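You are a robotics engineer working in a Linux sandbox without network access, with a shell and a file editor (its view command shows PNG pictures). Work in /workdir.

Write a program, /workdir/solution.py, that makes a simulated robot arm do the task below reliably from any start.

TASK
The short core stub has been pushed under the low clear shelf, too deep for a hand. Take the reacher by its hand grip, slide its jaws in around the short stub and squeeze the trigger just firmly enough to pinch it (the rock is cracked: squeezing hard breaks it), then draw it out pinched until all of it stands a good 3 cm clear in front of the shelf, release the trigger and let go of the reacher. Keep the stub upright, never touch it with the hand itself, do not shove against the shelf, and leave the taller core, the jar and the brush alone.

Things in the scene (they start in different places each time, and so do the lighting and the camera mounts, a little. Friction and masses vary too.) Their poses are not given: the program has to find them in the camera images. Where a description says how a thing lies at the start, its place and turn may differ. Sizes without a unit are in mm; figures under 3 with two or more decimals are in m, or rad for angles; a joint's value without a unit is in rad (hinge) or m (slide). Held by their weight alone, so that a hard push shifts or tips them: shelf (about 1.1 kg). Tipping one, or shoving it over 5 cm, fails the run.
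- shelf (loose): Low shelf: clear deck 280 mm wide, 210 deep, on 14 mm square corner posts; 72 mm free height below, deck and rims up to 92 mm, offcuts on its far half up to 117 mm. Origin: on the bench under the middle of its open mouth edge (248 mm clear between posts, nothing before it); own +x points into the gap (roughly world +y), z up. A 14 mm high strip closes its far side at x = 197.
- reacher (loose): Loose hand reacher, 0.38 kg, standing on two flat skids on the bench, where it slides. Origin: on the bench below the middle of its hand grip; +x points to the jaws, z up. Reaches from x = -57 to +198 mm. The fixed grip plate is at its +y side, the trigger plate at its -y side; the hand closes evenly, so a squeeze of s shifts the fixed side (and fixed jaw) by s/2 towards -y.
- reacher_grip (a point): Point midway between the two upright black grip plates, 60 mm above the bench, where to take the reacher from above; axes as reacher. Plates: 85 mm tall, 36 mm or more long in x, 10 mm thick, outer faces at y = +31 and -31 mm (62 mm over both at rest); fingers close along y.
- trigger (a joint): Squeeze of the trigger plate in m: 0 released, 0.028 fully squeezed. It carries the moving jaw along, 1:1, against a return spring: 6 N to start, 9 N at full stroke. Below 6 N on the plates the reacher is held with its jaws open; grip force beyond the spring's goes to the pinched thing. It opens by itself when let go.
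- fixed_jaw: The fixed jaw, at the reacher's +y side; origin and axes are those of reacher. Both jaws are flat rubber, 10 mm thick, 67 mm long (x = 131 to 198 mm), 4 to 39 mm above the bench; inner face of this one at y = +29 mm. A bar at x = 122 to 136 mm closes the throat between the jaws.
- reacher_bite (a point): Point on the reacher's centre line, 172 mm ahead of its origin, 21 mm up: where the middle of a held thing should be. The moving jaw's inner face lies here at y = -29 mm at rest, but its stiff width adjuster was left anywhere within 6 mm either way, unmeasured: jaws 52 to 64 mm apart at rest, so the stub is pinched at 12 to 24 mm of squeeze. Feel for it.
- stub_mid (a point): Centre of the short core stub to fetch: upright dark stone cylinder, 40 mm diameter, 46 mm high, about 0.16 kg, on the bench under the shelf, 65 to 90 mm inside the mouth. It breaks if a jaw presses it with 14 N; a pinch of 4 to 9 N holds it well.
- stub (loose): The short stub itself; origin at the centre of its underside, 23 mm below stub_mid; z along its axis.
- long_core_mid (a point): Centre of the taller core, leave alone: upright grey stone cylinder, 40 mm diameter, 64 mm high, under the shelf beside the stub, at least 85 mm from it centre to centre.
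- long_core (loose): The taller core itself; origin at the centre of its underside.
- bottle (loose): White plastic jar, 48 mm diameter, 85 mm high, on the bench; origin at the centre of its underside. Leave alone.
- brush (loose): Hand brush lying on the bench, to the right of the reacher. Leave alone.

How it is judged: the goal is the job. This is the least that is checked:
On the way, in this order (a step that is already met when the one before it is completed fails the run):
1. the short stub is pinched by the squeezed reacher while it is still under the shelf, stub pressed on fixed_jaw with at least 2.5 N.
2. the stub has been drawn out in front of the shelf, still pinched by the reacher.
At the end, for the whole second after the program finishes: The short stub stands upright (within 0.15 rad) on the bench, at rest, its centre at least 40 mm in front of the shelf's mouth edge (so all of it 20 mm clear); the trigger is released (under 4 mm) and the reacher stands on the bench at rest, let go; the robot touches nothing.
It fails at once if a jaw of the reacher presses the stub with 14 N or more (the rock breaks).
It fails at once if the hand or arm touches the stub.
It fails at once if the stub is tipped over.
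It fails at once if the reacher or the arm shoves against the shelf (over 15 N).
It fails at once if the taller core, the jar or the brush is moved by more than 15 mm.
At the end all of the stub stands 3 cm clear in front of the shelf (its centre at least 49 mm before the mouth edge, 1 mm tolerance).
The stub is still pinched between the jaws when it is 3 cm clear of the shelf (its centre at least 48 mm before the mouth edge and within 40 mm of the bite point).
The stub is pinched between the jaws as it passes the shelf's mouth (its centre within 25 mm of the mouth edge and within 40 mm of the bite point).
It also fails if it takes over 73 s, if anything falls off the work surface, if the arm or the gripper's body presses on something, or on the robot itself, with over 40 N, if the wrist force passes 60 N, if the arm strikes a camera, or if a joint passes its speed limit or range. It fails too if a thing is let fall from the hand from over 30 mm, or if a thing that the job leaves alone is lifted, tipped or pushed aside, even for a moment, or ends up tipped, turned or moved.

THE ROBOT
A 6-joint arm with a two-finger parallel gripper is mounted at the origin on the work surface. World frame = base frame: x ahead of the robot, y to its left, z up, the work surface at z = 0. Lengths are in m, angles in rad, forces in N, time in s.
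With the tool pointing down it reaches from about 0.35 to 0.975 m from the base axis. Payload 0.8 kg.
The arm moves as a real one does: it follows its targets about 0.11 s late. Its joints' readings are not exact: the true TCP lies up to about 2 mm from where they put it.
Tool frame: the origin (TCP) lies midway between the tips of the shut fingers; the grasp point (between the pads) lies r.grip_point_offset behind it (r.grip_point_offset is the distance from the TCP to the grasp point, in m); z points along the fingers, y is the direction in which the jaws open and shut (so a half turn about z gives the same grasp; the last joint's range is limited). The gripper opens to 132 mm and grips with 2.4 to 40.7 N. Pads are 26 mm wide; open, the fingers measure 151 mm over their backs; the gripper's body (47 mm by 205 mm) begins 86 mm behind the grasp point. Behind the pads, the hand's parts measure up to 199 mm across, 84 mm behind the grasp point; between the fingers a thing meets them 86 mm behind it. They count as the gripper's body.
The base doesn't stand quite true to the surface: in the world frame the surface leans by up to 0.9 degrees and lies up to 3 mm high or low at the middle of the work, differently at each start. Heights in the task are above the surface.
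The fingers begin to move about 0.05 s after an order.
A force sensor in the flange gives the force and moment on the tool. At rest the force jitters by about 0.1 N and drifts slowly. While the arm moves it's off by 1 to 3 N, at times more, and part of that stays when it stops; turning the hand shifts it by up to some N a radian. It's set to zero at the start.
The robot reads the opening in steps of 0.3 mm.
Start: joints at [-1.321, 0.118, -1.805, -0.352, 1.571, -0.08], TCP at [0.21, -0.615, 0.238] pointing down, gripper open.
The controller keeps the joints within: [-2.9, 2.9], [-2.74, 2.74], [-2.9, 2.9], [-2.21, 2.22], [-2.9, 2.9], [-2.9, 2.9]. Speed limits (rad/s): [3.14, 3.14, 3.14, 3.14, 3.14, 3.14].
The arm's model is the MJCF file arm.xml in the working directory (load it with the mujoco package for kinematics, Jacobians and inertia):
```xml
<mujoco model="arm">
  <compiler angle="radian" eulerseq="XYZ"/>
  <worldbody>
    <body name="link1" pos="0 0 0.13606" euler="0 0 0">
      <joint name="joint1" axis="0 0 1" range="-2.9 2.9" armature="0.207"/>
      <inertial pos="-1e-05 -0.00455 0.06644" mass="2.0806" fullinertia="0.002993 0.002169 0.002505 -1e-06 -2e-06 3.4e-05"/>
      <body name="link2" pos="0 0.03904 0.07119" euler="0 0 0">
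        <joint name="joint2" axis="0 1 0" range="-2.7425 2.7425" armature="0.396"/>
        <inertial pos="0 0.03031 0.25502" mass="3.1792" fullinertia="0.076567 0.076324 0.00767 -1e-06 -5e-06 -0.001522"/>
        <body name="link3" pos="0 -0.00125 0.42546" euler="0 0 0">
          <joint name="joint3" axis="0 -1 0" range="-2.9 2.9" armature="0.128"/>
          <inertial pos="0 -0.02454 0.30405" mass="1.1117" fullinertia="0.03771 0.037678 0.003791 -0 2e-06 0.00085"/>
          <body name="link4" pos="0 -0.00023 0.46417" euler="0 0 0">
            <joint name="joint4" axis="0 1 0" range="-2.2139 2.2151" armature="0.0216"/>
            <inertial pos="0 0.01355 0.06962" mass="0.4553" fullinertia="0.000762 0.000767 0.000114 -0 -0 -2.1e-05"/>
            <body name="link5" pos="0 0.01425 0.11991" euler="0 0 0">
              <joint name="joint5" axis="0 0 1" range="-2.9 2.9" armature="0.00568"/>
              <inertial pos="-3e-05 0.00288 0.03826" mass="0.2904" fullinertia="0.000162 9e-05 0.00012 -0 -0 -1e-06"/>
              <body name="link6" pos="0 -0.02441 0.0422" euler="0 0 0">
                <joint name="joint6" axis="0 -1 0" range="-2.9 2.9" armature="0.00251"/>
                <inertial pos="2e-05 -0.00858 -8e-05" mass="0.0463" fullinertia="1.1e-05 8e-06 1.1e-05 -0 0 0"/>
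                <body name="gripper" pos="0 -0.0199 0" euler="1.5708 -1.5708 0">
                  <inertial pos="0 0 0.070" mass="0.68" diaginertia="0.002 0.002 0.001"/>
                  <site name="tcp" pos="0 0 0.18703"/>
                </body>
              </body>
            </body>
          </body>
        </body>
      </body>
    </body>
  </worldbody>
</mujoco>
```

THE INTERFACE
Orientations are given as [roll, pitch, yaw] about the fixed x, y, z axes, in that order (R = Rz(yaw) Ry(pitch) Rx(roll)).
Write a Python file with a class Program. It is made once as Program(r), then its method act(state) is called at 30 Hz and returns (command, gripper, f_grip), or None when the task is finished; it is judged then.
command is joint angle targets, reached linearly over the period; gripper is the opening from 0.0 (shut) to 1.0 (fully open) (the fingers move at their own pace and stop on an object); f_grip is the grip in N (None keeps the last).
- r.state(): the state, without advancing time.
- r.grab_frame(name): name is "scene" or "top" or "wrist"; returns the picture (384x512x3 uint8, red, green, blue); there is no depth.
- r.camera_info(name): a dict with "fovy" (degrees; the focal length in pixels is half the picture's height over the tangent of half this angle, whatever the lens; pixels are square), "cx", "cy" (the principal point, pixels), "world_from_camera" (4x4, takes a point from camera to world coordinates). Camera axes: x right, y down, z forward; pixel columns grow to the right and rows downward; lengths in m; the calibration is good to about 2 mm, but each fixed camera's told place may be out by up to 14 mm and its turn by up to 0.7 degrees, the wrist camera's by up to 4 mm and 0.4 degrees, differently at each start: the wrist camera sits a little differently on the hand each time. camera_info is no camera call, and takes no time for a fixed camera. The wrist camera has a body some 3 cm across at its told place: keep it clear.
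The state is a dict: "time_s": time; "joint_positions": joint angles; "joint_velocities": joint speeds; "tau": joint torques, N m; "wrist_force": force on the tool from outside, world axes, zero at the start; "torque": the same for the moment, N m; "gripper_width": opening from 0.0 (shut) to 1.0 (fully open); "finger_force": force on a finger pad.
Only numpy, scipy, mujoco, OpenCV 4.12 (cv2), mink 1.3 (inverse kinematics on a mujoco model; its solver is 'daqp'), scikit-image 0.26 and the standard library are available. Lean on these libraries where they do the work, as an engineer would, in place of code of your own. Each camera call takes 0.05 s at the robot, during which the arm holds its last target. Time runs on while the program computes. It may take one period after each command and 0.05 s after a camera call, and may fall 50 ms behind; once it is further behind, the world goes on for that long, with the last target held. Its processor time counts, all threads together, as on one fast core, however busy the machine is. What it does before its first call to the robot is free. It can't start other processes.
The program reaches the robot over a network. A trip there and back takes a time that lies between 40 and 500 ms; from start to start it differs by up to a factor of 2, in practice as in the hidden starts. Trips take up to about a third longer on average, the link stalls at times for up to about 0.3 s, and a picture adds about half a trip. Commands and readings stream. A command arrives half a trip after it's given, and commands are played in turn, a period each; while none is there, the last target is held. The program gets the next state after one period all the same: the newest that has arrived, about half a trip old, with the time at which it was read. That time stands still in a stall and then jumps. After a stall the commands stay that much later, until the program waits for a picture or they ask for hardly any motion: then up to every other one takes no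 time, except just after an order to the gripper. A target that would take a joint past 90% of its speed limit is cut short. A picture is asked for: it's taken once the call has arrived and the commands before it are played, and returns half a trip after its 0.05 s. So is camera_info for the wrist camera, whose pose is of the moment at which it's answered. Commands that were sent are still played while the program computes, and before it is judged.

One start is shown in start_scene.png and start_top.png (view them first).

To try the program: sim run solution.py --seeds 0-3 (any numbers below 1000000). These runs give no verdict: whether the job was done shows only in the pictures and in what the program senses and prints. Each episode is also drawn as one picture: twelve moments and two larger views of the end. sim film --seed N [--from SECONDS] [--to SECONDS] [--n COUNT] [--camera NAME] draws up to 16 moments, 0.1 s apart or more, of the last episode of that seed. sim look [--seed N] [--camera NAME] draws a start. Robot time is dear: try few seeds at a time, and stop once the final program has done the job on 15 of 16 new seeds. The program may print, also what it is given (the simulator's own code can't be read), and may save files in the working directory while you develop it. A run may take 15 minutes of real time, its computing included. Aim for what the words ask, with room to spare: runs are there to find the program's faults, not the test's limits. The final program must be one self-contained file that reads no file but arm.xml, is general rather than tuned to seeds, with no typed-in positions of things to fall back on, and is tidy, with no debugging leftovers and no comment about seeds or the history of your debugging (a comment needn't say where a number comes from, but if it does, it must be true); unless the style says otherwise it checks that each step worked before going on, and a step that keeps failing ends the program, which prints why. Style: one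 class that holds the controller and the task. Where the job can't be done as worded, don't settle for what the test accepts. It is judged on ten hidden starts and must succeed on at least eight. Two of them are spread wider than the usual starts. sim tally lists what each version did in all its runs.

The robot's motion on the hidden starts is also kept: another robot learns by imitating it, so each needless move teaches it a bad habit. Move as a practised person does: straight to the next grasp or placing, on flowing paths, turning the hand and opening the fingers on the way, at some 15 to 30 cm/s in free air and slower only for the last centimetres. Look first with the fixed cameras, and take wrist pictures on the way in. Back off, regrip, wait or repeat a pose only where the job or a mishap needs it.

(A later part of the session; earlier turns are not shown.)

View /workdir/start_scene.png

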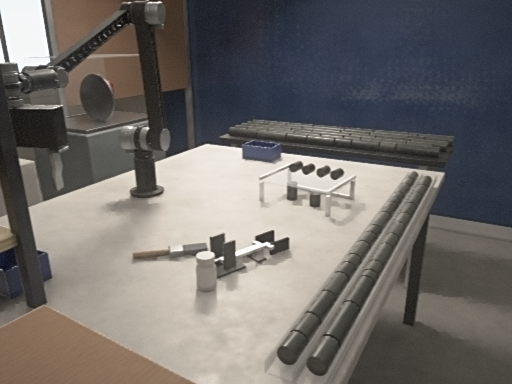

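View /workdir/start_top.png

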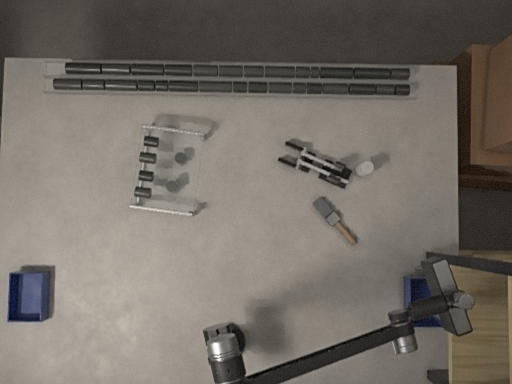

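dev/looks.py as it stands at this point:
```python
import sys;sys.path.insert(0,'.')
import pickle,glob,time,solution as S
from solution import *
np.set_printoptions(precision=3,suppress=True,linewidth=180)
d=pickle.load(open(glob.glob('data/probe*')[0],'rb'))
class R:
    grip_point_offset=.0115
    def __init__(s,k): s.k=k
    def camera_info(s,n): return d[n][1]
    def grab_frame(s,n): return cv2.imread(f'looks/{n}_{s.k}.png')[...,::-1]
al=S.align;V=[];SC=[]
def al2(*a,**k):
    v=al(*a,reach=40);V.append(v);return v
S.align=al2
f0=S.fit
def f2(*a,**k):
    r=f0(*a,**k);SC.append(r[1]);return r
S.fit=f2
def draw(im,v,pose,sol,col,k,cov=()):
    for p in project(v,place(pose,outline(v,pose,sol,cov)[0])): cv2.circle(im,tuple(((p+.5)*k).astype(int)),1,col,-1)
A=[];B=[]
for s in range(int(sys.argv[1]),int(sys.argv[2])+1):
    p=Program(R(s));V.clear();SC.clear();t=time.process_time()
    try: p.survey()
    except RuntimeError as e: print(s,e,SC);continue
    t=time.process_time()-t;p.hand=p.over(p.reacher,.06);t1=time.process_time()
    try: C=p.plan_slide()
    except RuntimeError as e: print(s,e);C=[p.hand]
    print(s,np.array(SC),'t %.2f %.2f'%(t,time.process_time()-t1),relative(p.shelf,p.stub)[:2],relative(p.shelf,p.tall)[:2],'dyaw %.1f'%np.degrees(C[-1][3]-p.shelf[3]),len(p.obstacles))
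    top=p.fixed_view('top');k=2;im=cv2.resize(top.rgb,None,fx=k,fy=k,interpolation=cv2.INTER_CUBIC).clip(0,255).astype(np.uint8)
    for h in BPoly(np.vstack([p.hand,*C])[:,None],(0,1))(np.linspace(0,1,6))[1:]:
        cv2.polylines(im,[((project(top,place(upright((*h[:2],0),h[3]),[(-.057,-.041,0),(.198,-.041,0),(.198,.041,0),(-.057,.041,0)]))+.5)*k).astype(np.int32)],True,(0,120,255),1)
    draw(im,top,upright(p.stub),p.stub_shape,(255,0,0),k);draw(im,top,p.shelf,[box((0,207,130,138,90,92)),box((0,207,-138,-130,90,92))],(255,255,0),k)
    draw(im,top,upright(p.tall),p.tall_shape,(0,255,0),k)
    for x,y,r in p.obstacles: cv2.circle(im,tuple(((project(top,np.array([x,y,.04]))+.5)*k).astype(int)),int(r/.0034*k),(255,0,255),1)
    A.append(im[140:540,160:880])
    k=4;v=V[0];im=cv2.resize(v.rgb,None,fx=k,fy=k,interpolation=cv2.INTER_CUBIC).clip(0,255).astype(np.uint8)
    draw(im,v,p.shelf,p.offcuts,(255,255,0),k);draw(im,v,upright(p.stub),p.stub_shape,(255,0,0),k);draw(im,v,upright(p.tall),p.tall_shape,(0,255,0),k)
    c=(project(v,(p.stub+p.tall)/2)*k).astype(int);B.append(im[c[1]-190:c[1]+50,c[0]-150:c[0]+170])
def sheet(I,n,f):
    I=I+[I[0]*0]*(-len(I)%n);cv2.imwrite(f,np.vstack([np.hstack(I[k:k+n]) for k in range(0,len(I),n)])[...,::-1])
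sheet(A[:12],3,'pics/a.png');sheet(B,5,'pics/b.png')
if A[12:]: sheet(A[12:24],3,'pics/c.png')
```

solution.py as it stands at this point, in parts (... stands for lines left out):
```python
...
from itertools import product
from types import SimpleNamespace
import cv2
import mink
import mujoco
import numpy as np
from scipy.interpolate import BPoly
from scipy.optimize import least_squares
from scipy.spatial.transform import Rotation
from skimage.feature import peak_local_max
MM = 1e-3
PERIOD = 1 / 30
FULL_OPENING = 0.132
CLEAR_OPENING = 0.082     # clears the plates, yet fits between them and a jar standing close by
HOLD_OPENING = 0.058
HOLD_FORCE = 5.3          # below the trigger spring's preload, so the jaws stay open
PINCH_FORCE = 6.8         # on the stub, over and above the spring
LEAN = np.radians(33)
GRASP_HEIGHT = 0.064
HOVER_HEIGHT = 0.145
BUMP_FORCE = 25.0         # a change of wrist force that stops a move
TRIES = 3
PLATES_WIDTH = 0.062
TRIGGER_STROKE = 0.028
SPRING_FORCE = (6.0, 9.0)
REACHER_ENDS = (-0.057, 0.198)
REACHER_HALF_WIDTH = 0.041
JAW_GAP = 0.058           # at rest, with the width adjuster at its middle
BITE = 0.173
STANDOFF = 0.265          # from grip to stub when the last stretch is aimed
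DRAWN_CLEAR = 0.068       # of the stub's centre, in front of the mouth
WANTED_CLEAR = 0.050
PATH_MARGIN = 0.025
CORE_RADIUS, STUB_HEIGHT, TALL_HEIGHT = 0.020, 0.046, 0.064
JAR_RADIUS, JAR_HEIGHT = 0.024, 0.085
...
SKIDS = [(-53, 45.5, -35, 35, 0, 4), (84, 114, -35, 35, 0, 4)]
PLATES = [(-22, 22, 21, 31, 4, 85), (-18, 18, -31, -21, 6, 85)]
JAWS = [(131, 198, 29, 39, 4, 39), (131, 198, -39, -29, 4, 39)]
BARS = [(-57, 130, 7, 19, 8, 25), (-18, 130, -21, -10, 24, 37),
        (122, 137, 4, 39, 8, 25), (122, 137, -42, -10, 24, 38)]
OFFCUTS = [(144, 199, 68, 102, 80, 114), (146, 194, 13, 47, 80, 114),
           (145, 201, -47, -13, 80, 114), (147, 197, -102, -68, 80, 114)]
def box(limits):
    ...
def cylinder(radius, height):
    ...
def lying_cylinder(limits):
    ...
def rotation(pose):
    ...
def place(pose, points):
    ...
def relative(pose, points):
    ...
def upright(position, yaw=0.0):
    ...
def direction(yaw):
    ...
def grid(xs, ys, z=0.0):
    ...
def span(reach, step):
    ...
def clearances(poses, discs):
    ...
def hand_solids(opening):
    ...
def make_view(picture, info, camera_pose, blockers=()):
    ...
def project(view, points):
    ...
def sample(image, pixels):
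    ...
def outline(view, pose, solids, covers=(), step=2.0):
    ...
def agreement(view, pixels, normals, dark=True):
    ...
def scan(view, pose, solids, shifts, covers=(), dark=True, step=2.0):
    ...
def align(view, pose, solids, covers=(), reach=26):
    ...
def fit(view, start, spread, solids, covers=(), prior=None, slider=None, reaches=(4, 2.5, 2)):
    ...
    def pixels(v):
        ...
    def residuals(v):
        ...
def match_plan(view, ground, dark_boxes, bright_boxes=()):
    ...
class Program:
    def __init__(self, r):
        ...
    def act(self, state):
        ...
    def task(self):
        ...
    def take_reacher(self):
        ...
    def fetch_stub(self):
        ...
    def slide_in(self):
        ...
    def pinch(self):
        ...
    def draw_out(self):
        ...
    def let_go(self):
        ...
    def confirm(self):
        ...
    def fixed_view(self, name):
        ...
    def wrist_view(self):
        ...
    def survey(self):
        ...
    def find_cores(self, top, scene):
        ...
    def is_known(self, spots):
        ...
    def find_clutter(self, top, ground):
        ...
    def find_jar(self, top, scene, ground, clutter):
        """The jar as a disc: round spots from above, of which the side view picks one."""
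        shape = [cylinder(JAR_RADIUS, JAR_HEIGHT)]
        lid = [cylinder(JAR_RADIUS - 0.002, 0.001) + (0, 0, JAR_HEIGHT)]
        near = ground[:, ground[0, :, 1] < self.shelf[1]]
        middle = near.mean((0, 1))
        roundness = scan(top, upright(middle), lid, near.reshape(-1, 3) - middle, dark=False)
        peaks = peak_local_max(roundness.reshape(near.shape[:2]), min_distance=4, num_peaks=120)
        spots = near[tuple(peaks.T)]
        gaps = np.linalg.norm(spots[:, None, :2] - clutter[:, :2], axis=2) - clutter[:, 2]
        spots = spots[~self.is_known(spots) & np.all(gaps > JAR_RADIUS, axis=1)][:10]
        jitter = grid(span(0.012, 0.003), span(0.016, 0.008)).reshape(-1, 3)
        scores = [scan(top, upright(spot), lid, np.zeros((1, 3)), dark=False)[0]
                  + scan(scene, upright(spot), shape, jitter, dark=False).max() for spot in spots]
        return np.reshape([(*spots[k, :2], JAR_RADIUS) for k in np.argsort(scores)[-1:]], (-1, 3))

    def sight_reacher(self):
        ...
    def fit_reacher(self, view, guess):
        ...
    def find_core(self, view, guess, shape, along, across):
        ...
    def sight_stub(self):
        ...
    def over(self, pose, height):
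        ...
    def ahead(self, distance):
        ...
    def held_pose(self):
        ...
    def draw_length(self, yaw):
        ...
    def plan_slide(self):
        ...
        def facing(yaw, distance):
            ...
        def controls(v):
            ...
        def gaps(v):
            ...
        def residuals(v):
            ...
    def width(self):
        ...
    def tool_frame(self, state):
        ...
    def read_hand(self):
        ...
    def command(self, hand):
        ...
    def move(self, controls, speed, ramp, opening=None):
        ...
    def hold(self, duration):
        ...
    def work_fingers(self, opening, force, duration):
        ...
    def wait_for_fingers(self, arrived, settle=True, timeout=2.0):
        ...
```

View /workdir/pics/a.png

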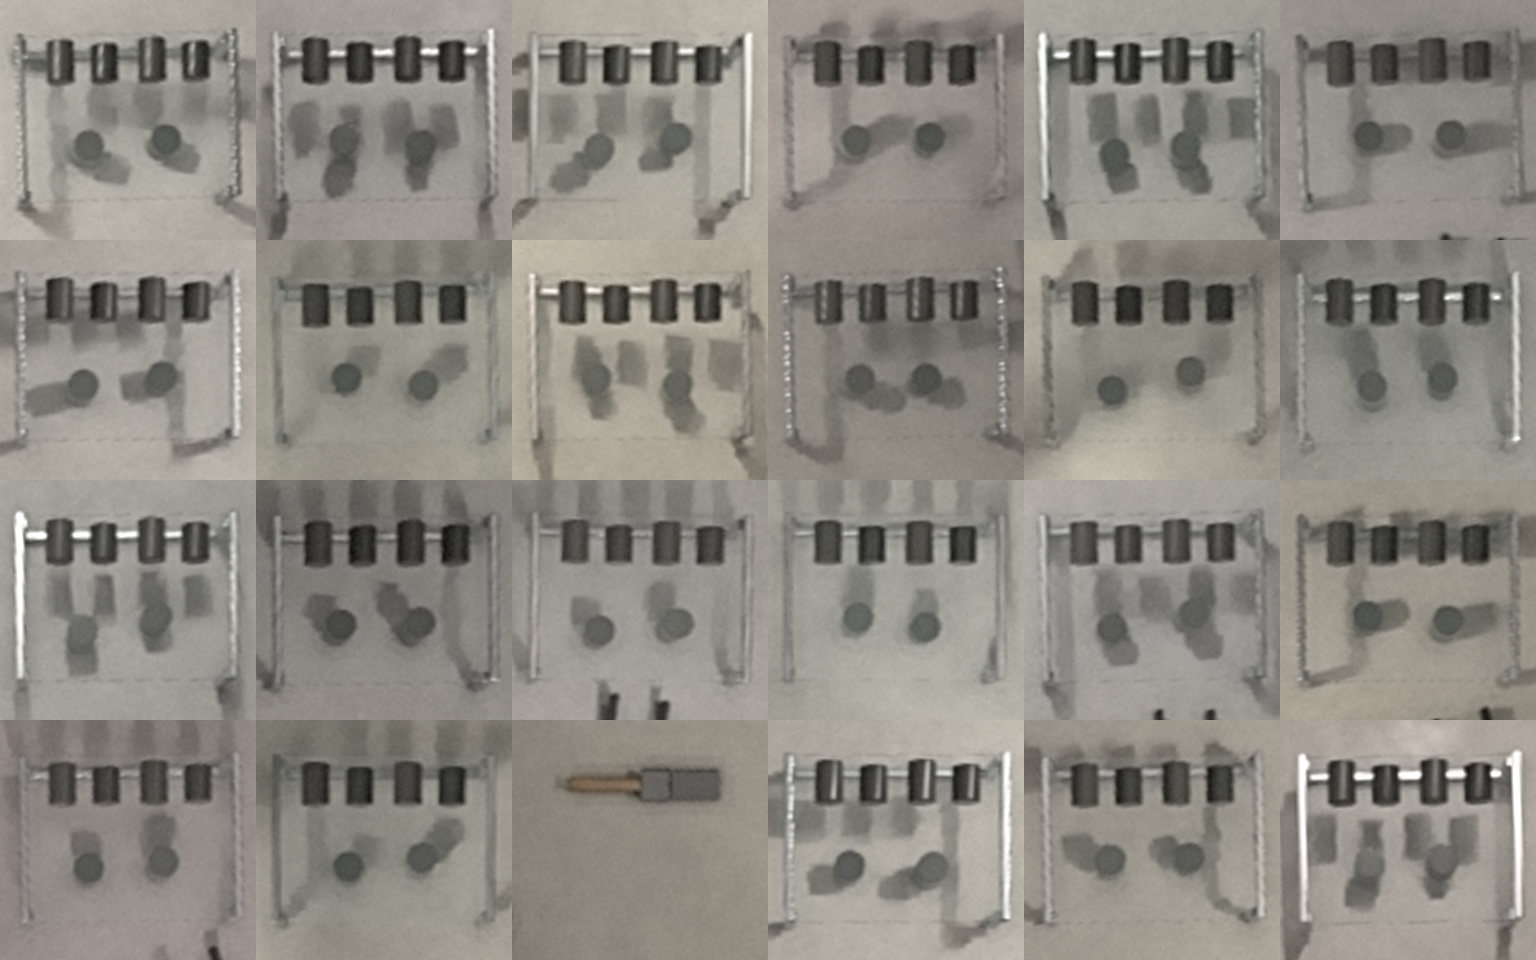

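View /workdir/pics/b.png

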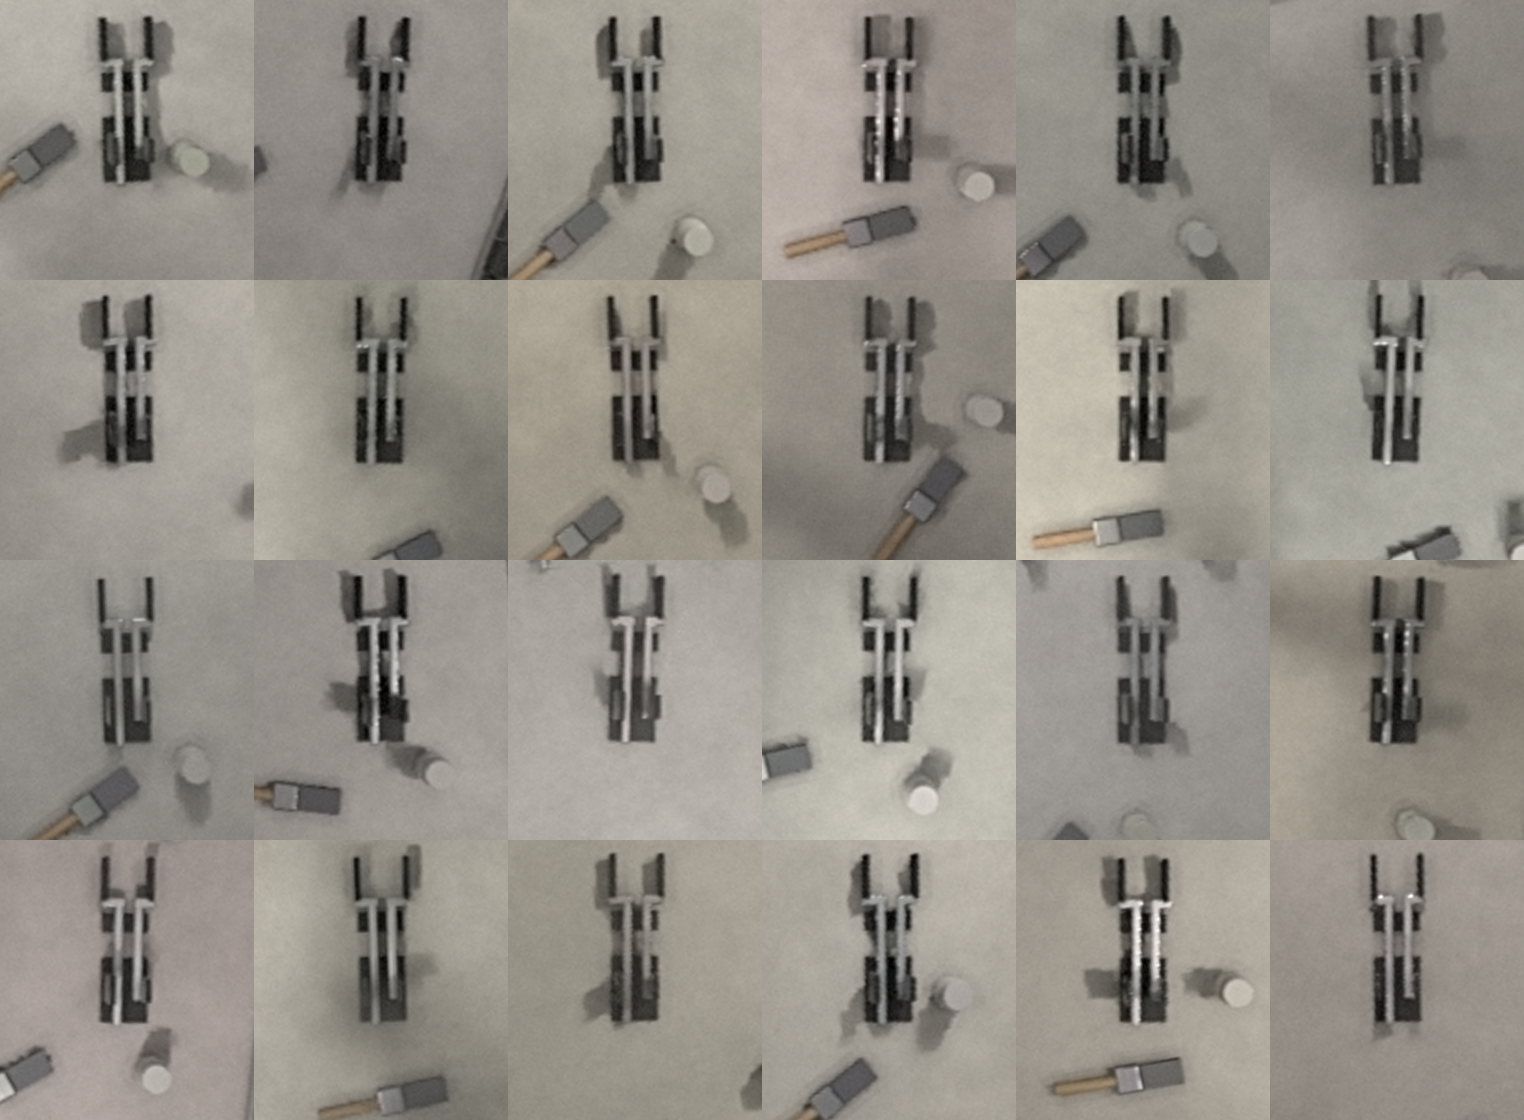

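```bash
cd /workdir; python - <<'E'
s=open('solution.py').read()
s=s.replace("        near = ground[:, ground[0, :, 1] < self.shelf[1]]\n","        near = ground[:, np.abs(ground[0, :, 1] - self.reacher[1]) < 0.3]\n")
open('solution.py','w').write(s)
E
OMP_NUM_THREADS=1 python dev/looks.py 1 24
```

```text
1 [0.882 0.785] t 2.34 0.06 [ 0.085 -0.057] [0.073 0.045] dyaw -4.5 110
2 [0.84  0.821] t 1.37 0.06 [ 0.082 -0.048] [0.082 0.048] dyaw 5.4 124
3 [0.863 0.797] t 1.19 0.04 [ 0.088 -0.057] [0.07  0.045] dyaw -1.3 78
4 [0.816 0.777] t 1.61 0.03 [ 0.091 -0.051] [0.082 0.045] dyaw 0.6 81
5 [0.86  0.818] t 1.73 0.03 [0.067 0.045] [ 0.073 -0.045] dyaw 9.1 85
6 [0.842 0.77 ] t 1.19 0.02 [0.091 0.051] [ 0.085 -0.054] dyaw 5.3 73
7 [0.857 0.752] t 1.19 0.05 [ 0.094 -0.057] [0.073 0.048] dyaw -4.2 111
8 [0.863 0.822] t 1.13 0.02 [0.091 0.048] [ 0.076 -0.051] dyaw -2.6 102
9 [0.861 0.798] t 1.13 0.03 [0.085 0.054] [ 0.07  -0.051] dyaw 0.7 90
10 [0.832 0.755] t 1.16 0.07 [ 0.085 -0.045] [0.082 0.042] dyaw -5.0 73
11 [0.848 0.805] t 1.85 0.03 [0.07  0.051] [ 0.091 -0.048] dyaw 5.3 83
12 [0.792 0.791] t 1.27 0.03 [ 0.091 -0.045] [0.076 0.045] dyaw -0.9 70
13 [0.871 0.797] t 1.15 0.03 [ 0.091 -0.045] [0.067 0.051] dyaw -1.6 87
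14 [0.834 0.833] t 1.59 0.04 [0.082 0.048] [ 0.082 -0.048] dyaw 1.0 86
15 [0.813 0.745] t 1.45 0.02 [0.07  0.042] [ 0.079 -0.054] dyaw 1.7 59
16 [0.871 0.794] t 1.64 0.02 [ 0.076 -0.048] [0.082 0.039] dyaw 0.4 81
17 [0.835 0.779] t 1.49 0.02 [0.073 0.045] [ 0.088 -0.057] dyaw 4.3 85
18 [0.827 0.75 ] t 1.42 0.03 [0.091 0.048] [ 0.082 -0.054] dyaw 8.3 61
19 [0.854 0.78 ] t 1.26 0.02 [0.076 0.051] [ 0.079 -0.045] dyaw 9.2 78
20 [0.76  0.806] t 1.22 0.02 [0.079 0.039] [ 0.088 -0.051] dyaw 0.6 53
21 [0.834 0.778] t 1.14 0.05 [0.082 0.054] [ 0.094 -0.048] dyaw -0.8 64
22 [0.874 0.795] t 1.58 0.03 [0.076 0.051] [ 0.073 -0.051] dyaw 1.9 108
23 [0.841 0.799] t 1.72 0.02 [ 0.088 -0.048] [0.082 0.054] dyaw 0.3 67
24 [0.879 0.774] t 1.47 0.03 [ 0.088 -0.045] [0.091 0.051] dyaw -6.1 107
```

View /workdir/pics/a.png

View /workdir/pics/b.png

View /workdir/pics/c.png

```bash
cd /workdir; OMP_NUM_THREADS=1 python - <<'E'
import cProfile,pstats,sys
sys.argv=['',1,0]
src=open('dev/looks.py').read().split('al=S.align')[0];exec(src)
cv2.setNumThreads(1)
p=Program(R(3));p.survey()
cProfile.run('p.survey()','/tmp/p');pstats.Stats('/tmp/p').sort_stats('cumtime').print_stats(22)
E
```

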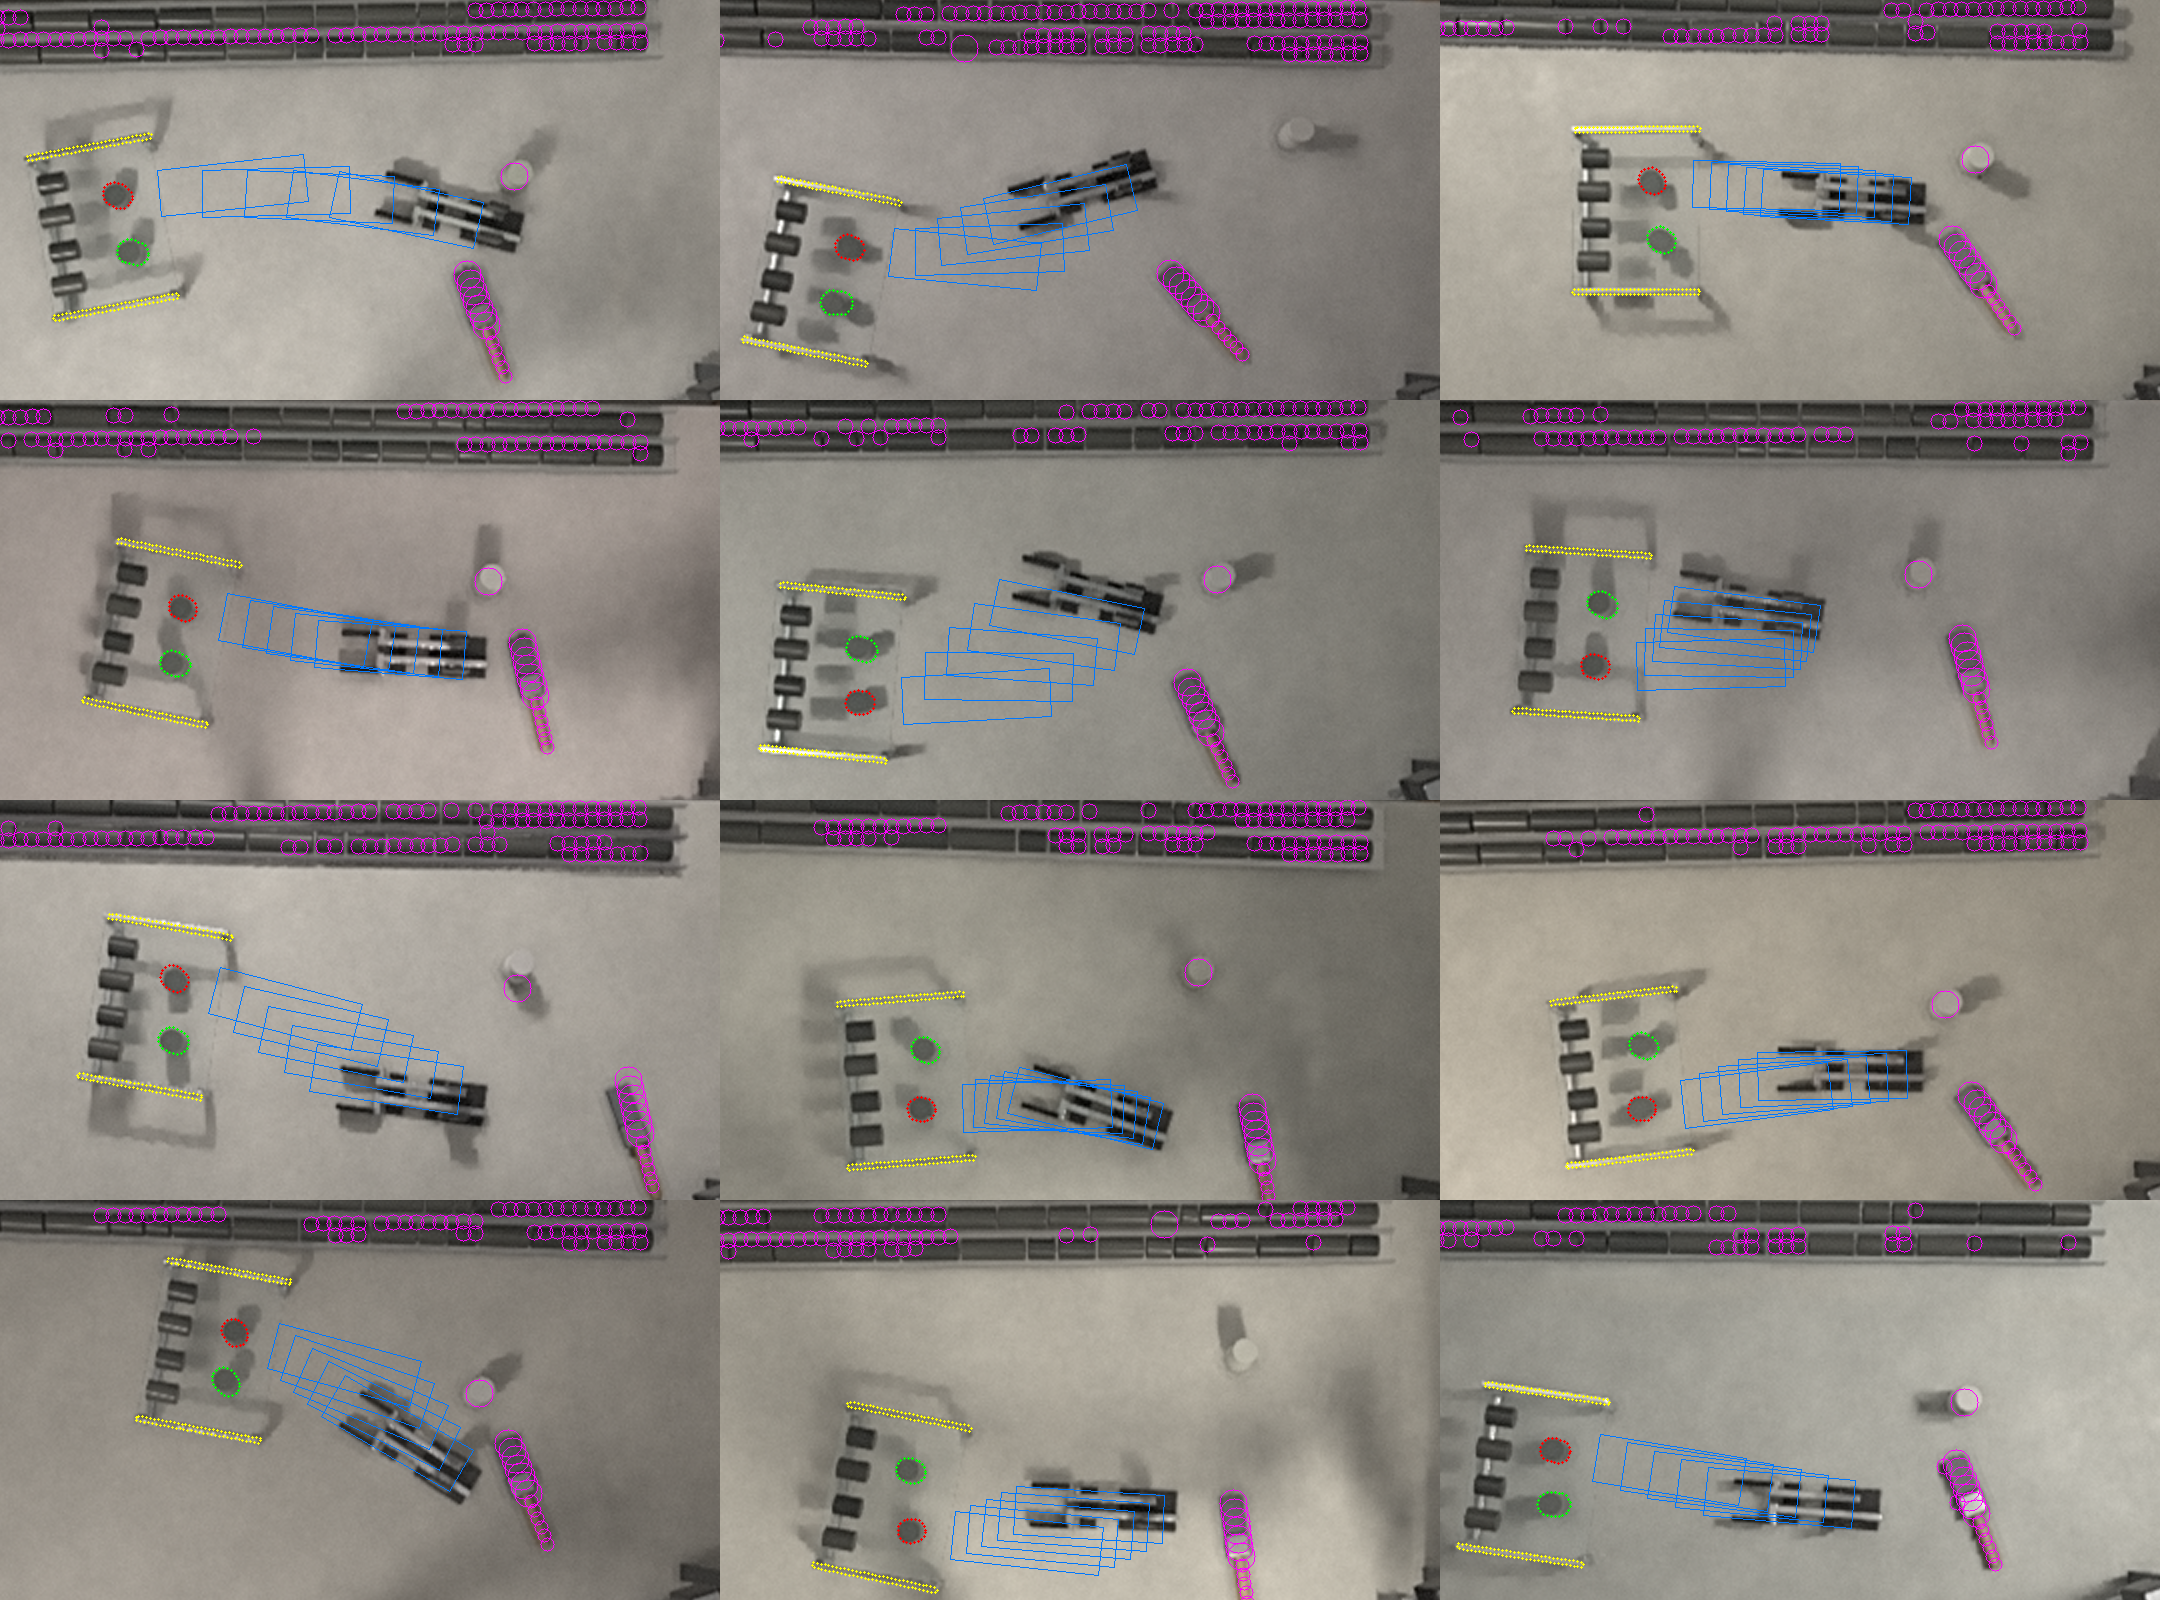

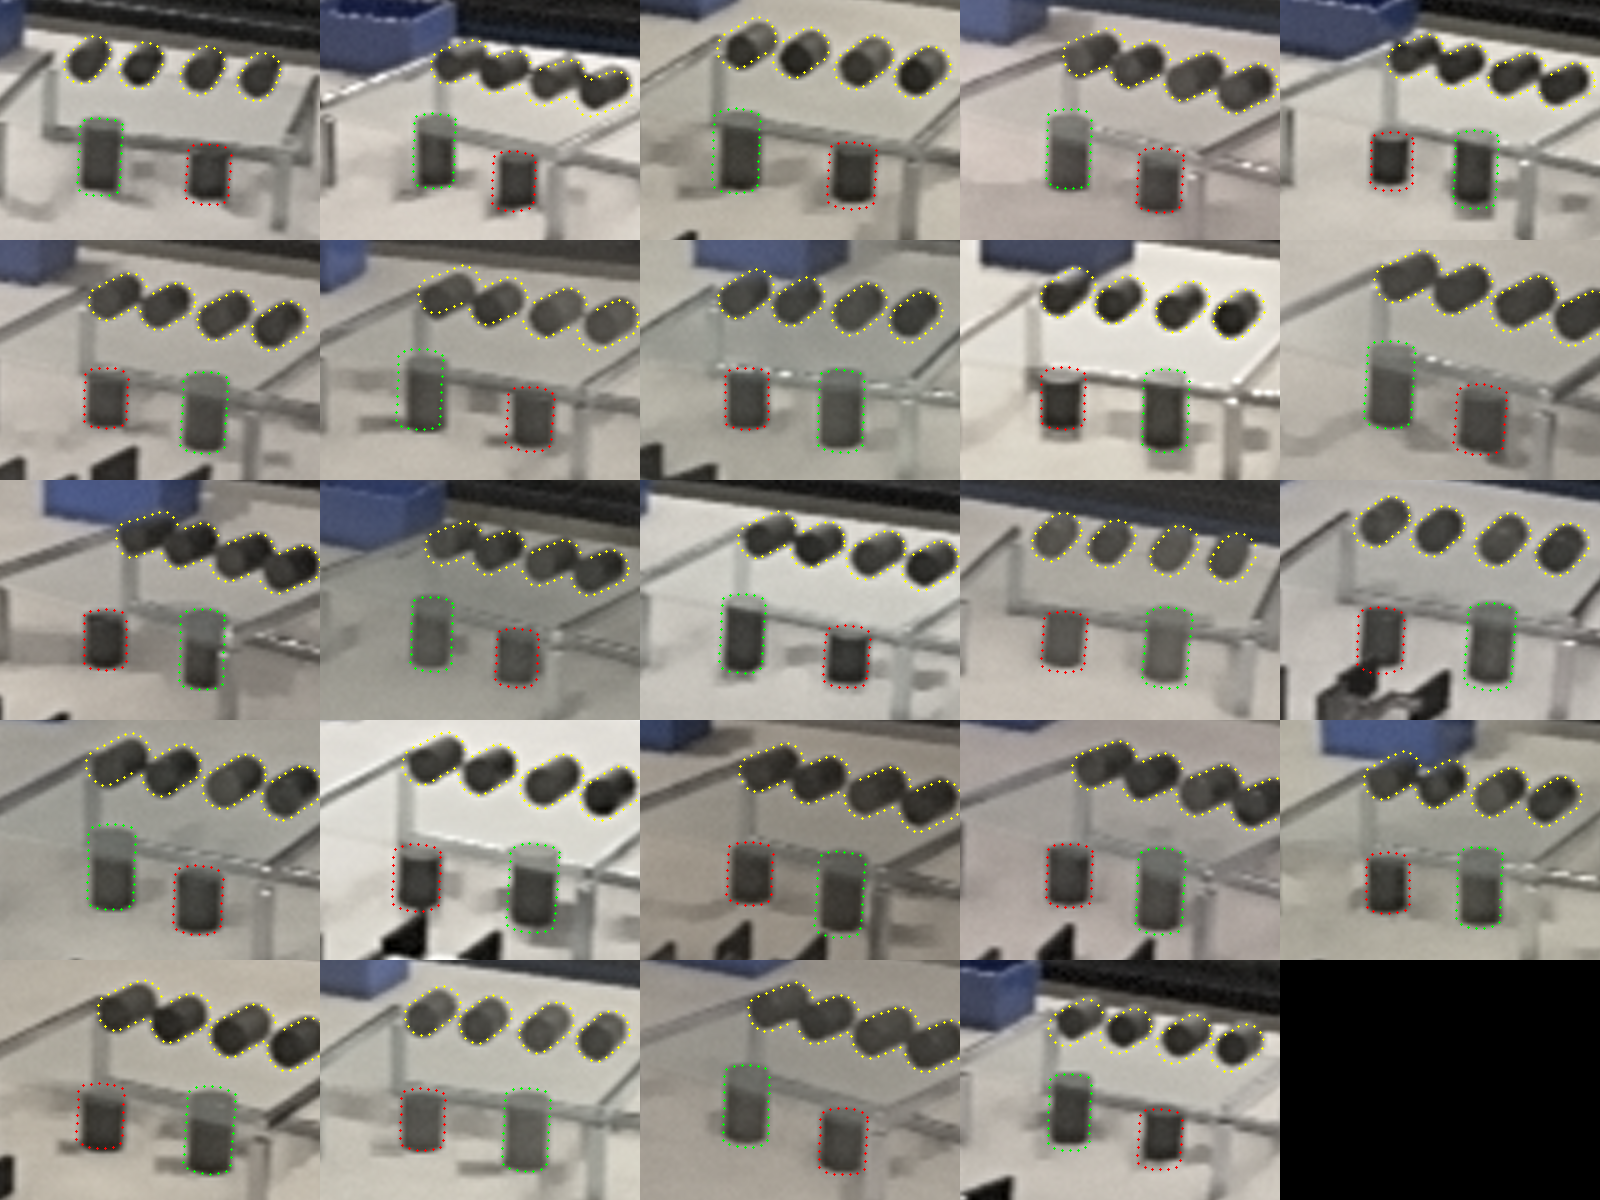

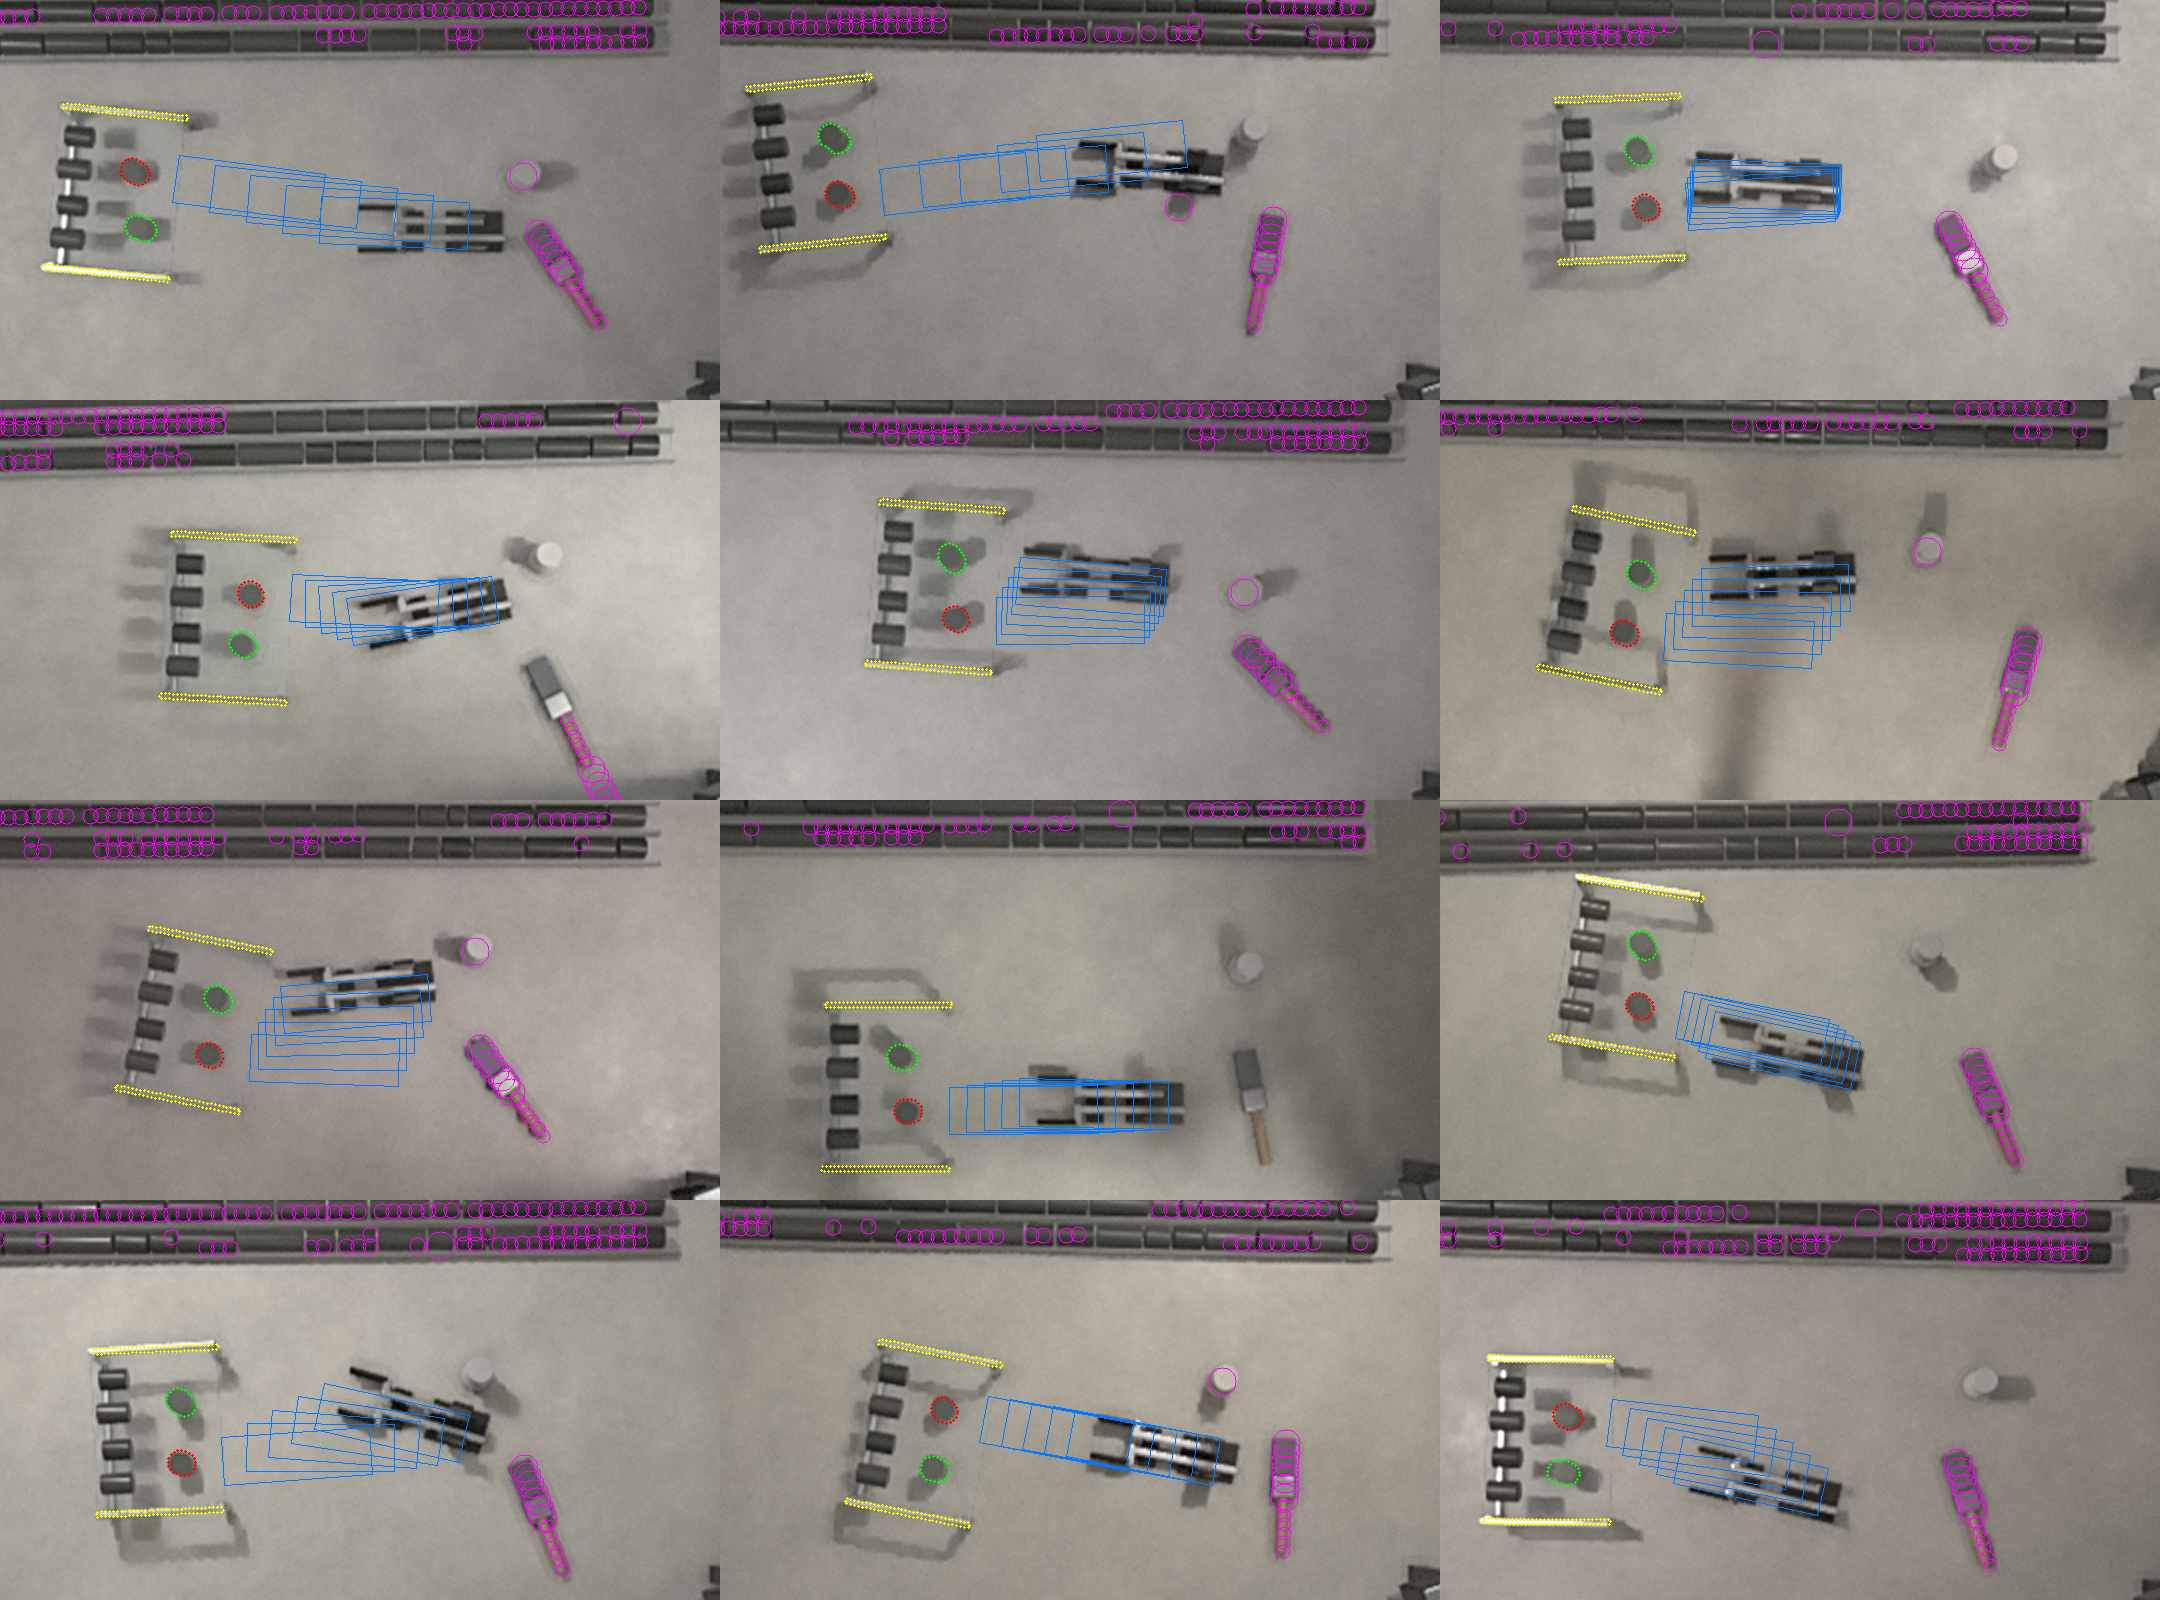

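```text
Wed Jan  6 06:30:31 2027    /tmp/p

         31005 function calls (30914 primitive calls) in 1.135 seconds

   Ordered by: cumulative time
   List reduced from 347 to 22 due to restriction <22>

   ncalls  tottime  percall  cumtime  percall filename:lineno(function)
        1    0.000    0.000    1.135    1.135 {built-in method builtins.exec}
        1    0.000    0.000    1.135    1.135 <string>:1(<module>)
        1    0.000    0.000    1.134    1.134 /workdir/solution.py:388(survey)
        2    0.007    0.003    0.930    0.465 /workdir/solution.py:237(match_plan)
       74    0.897    0.012    0.897    0.012 {filter2D}
       25    0.013    0.001    0.085    0.003 /workdir/solution.py:188(scan)
        1    0.001    0.001    0.073    0.073 /workdir/solution.py:446(find_jar)
      303    0.054    0.000    0.054    0.000 /workdir/solution.py:141(project)
        2    0.001    0.000    0.043    0.021 /workdir/solution.py:204(fit)
        2    0.000    0.000    0.033    0.017 /workdir/solution.py:377(fixed_view)
        1    0.002    0.002    0.027    0.027 /workdir/solution.py:406(find_cores)
      693    0.026    0.000    0.026    0.000 {method 'reduce' of 'numpy.ufunc' objects}
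       29    0.002    0.000    0.025    0.001 /workdir/solution.py:182(agreement)
       31    0.006    0.000    0.023    0.001 /workdir/solution.py:151(outline)
        2    0.003    0.001    0.022    0.011 /workdir/solution.py:129(make_view)
        2    0.007    0.004    0.021    0.010 /workdir/solution.py:196(align)
        3    0.000    0.000    0.019    0.006 /workdir/solution.py:410(<genexpr>)
```

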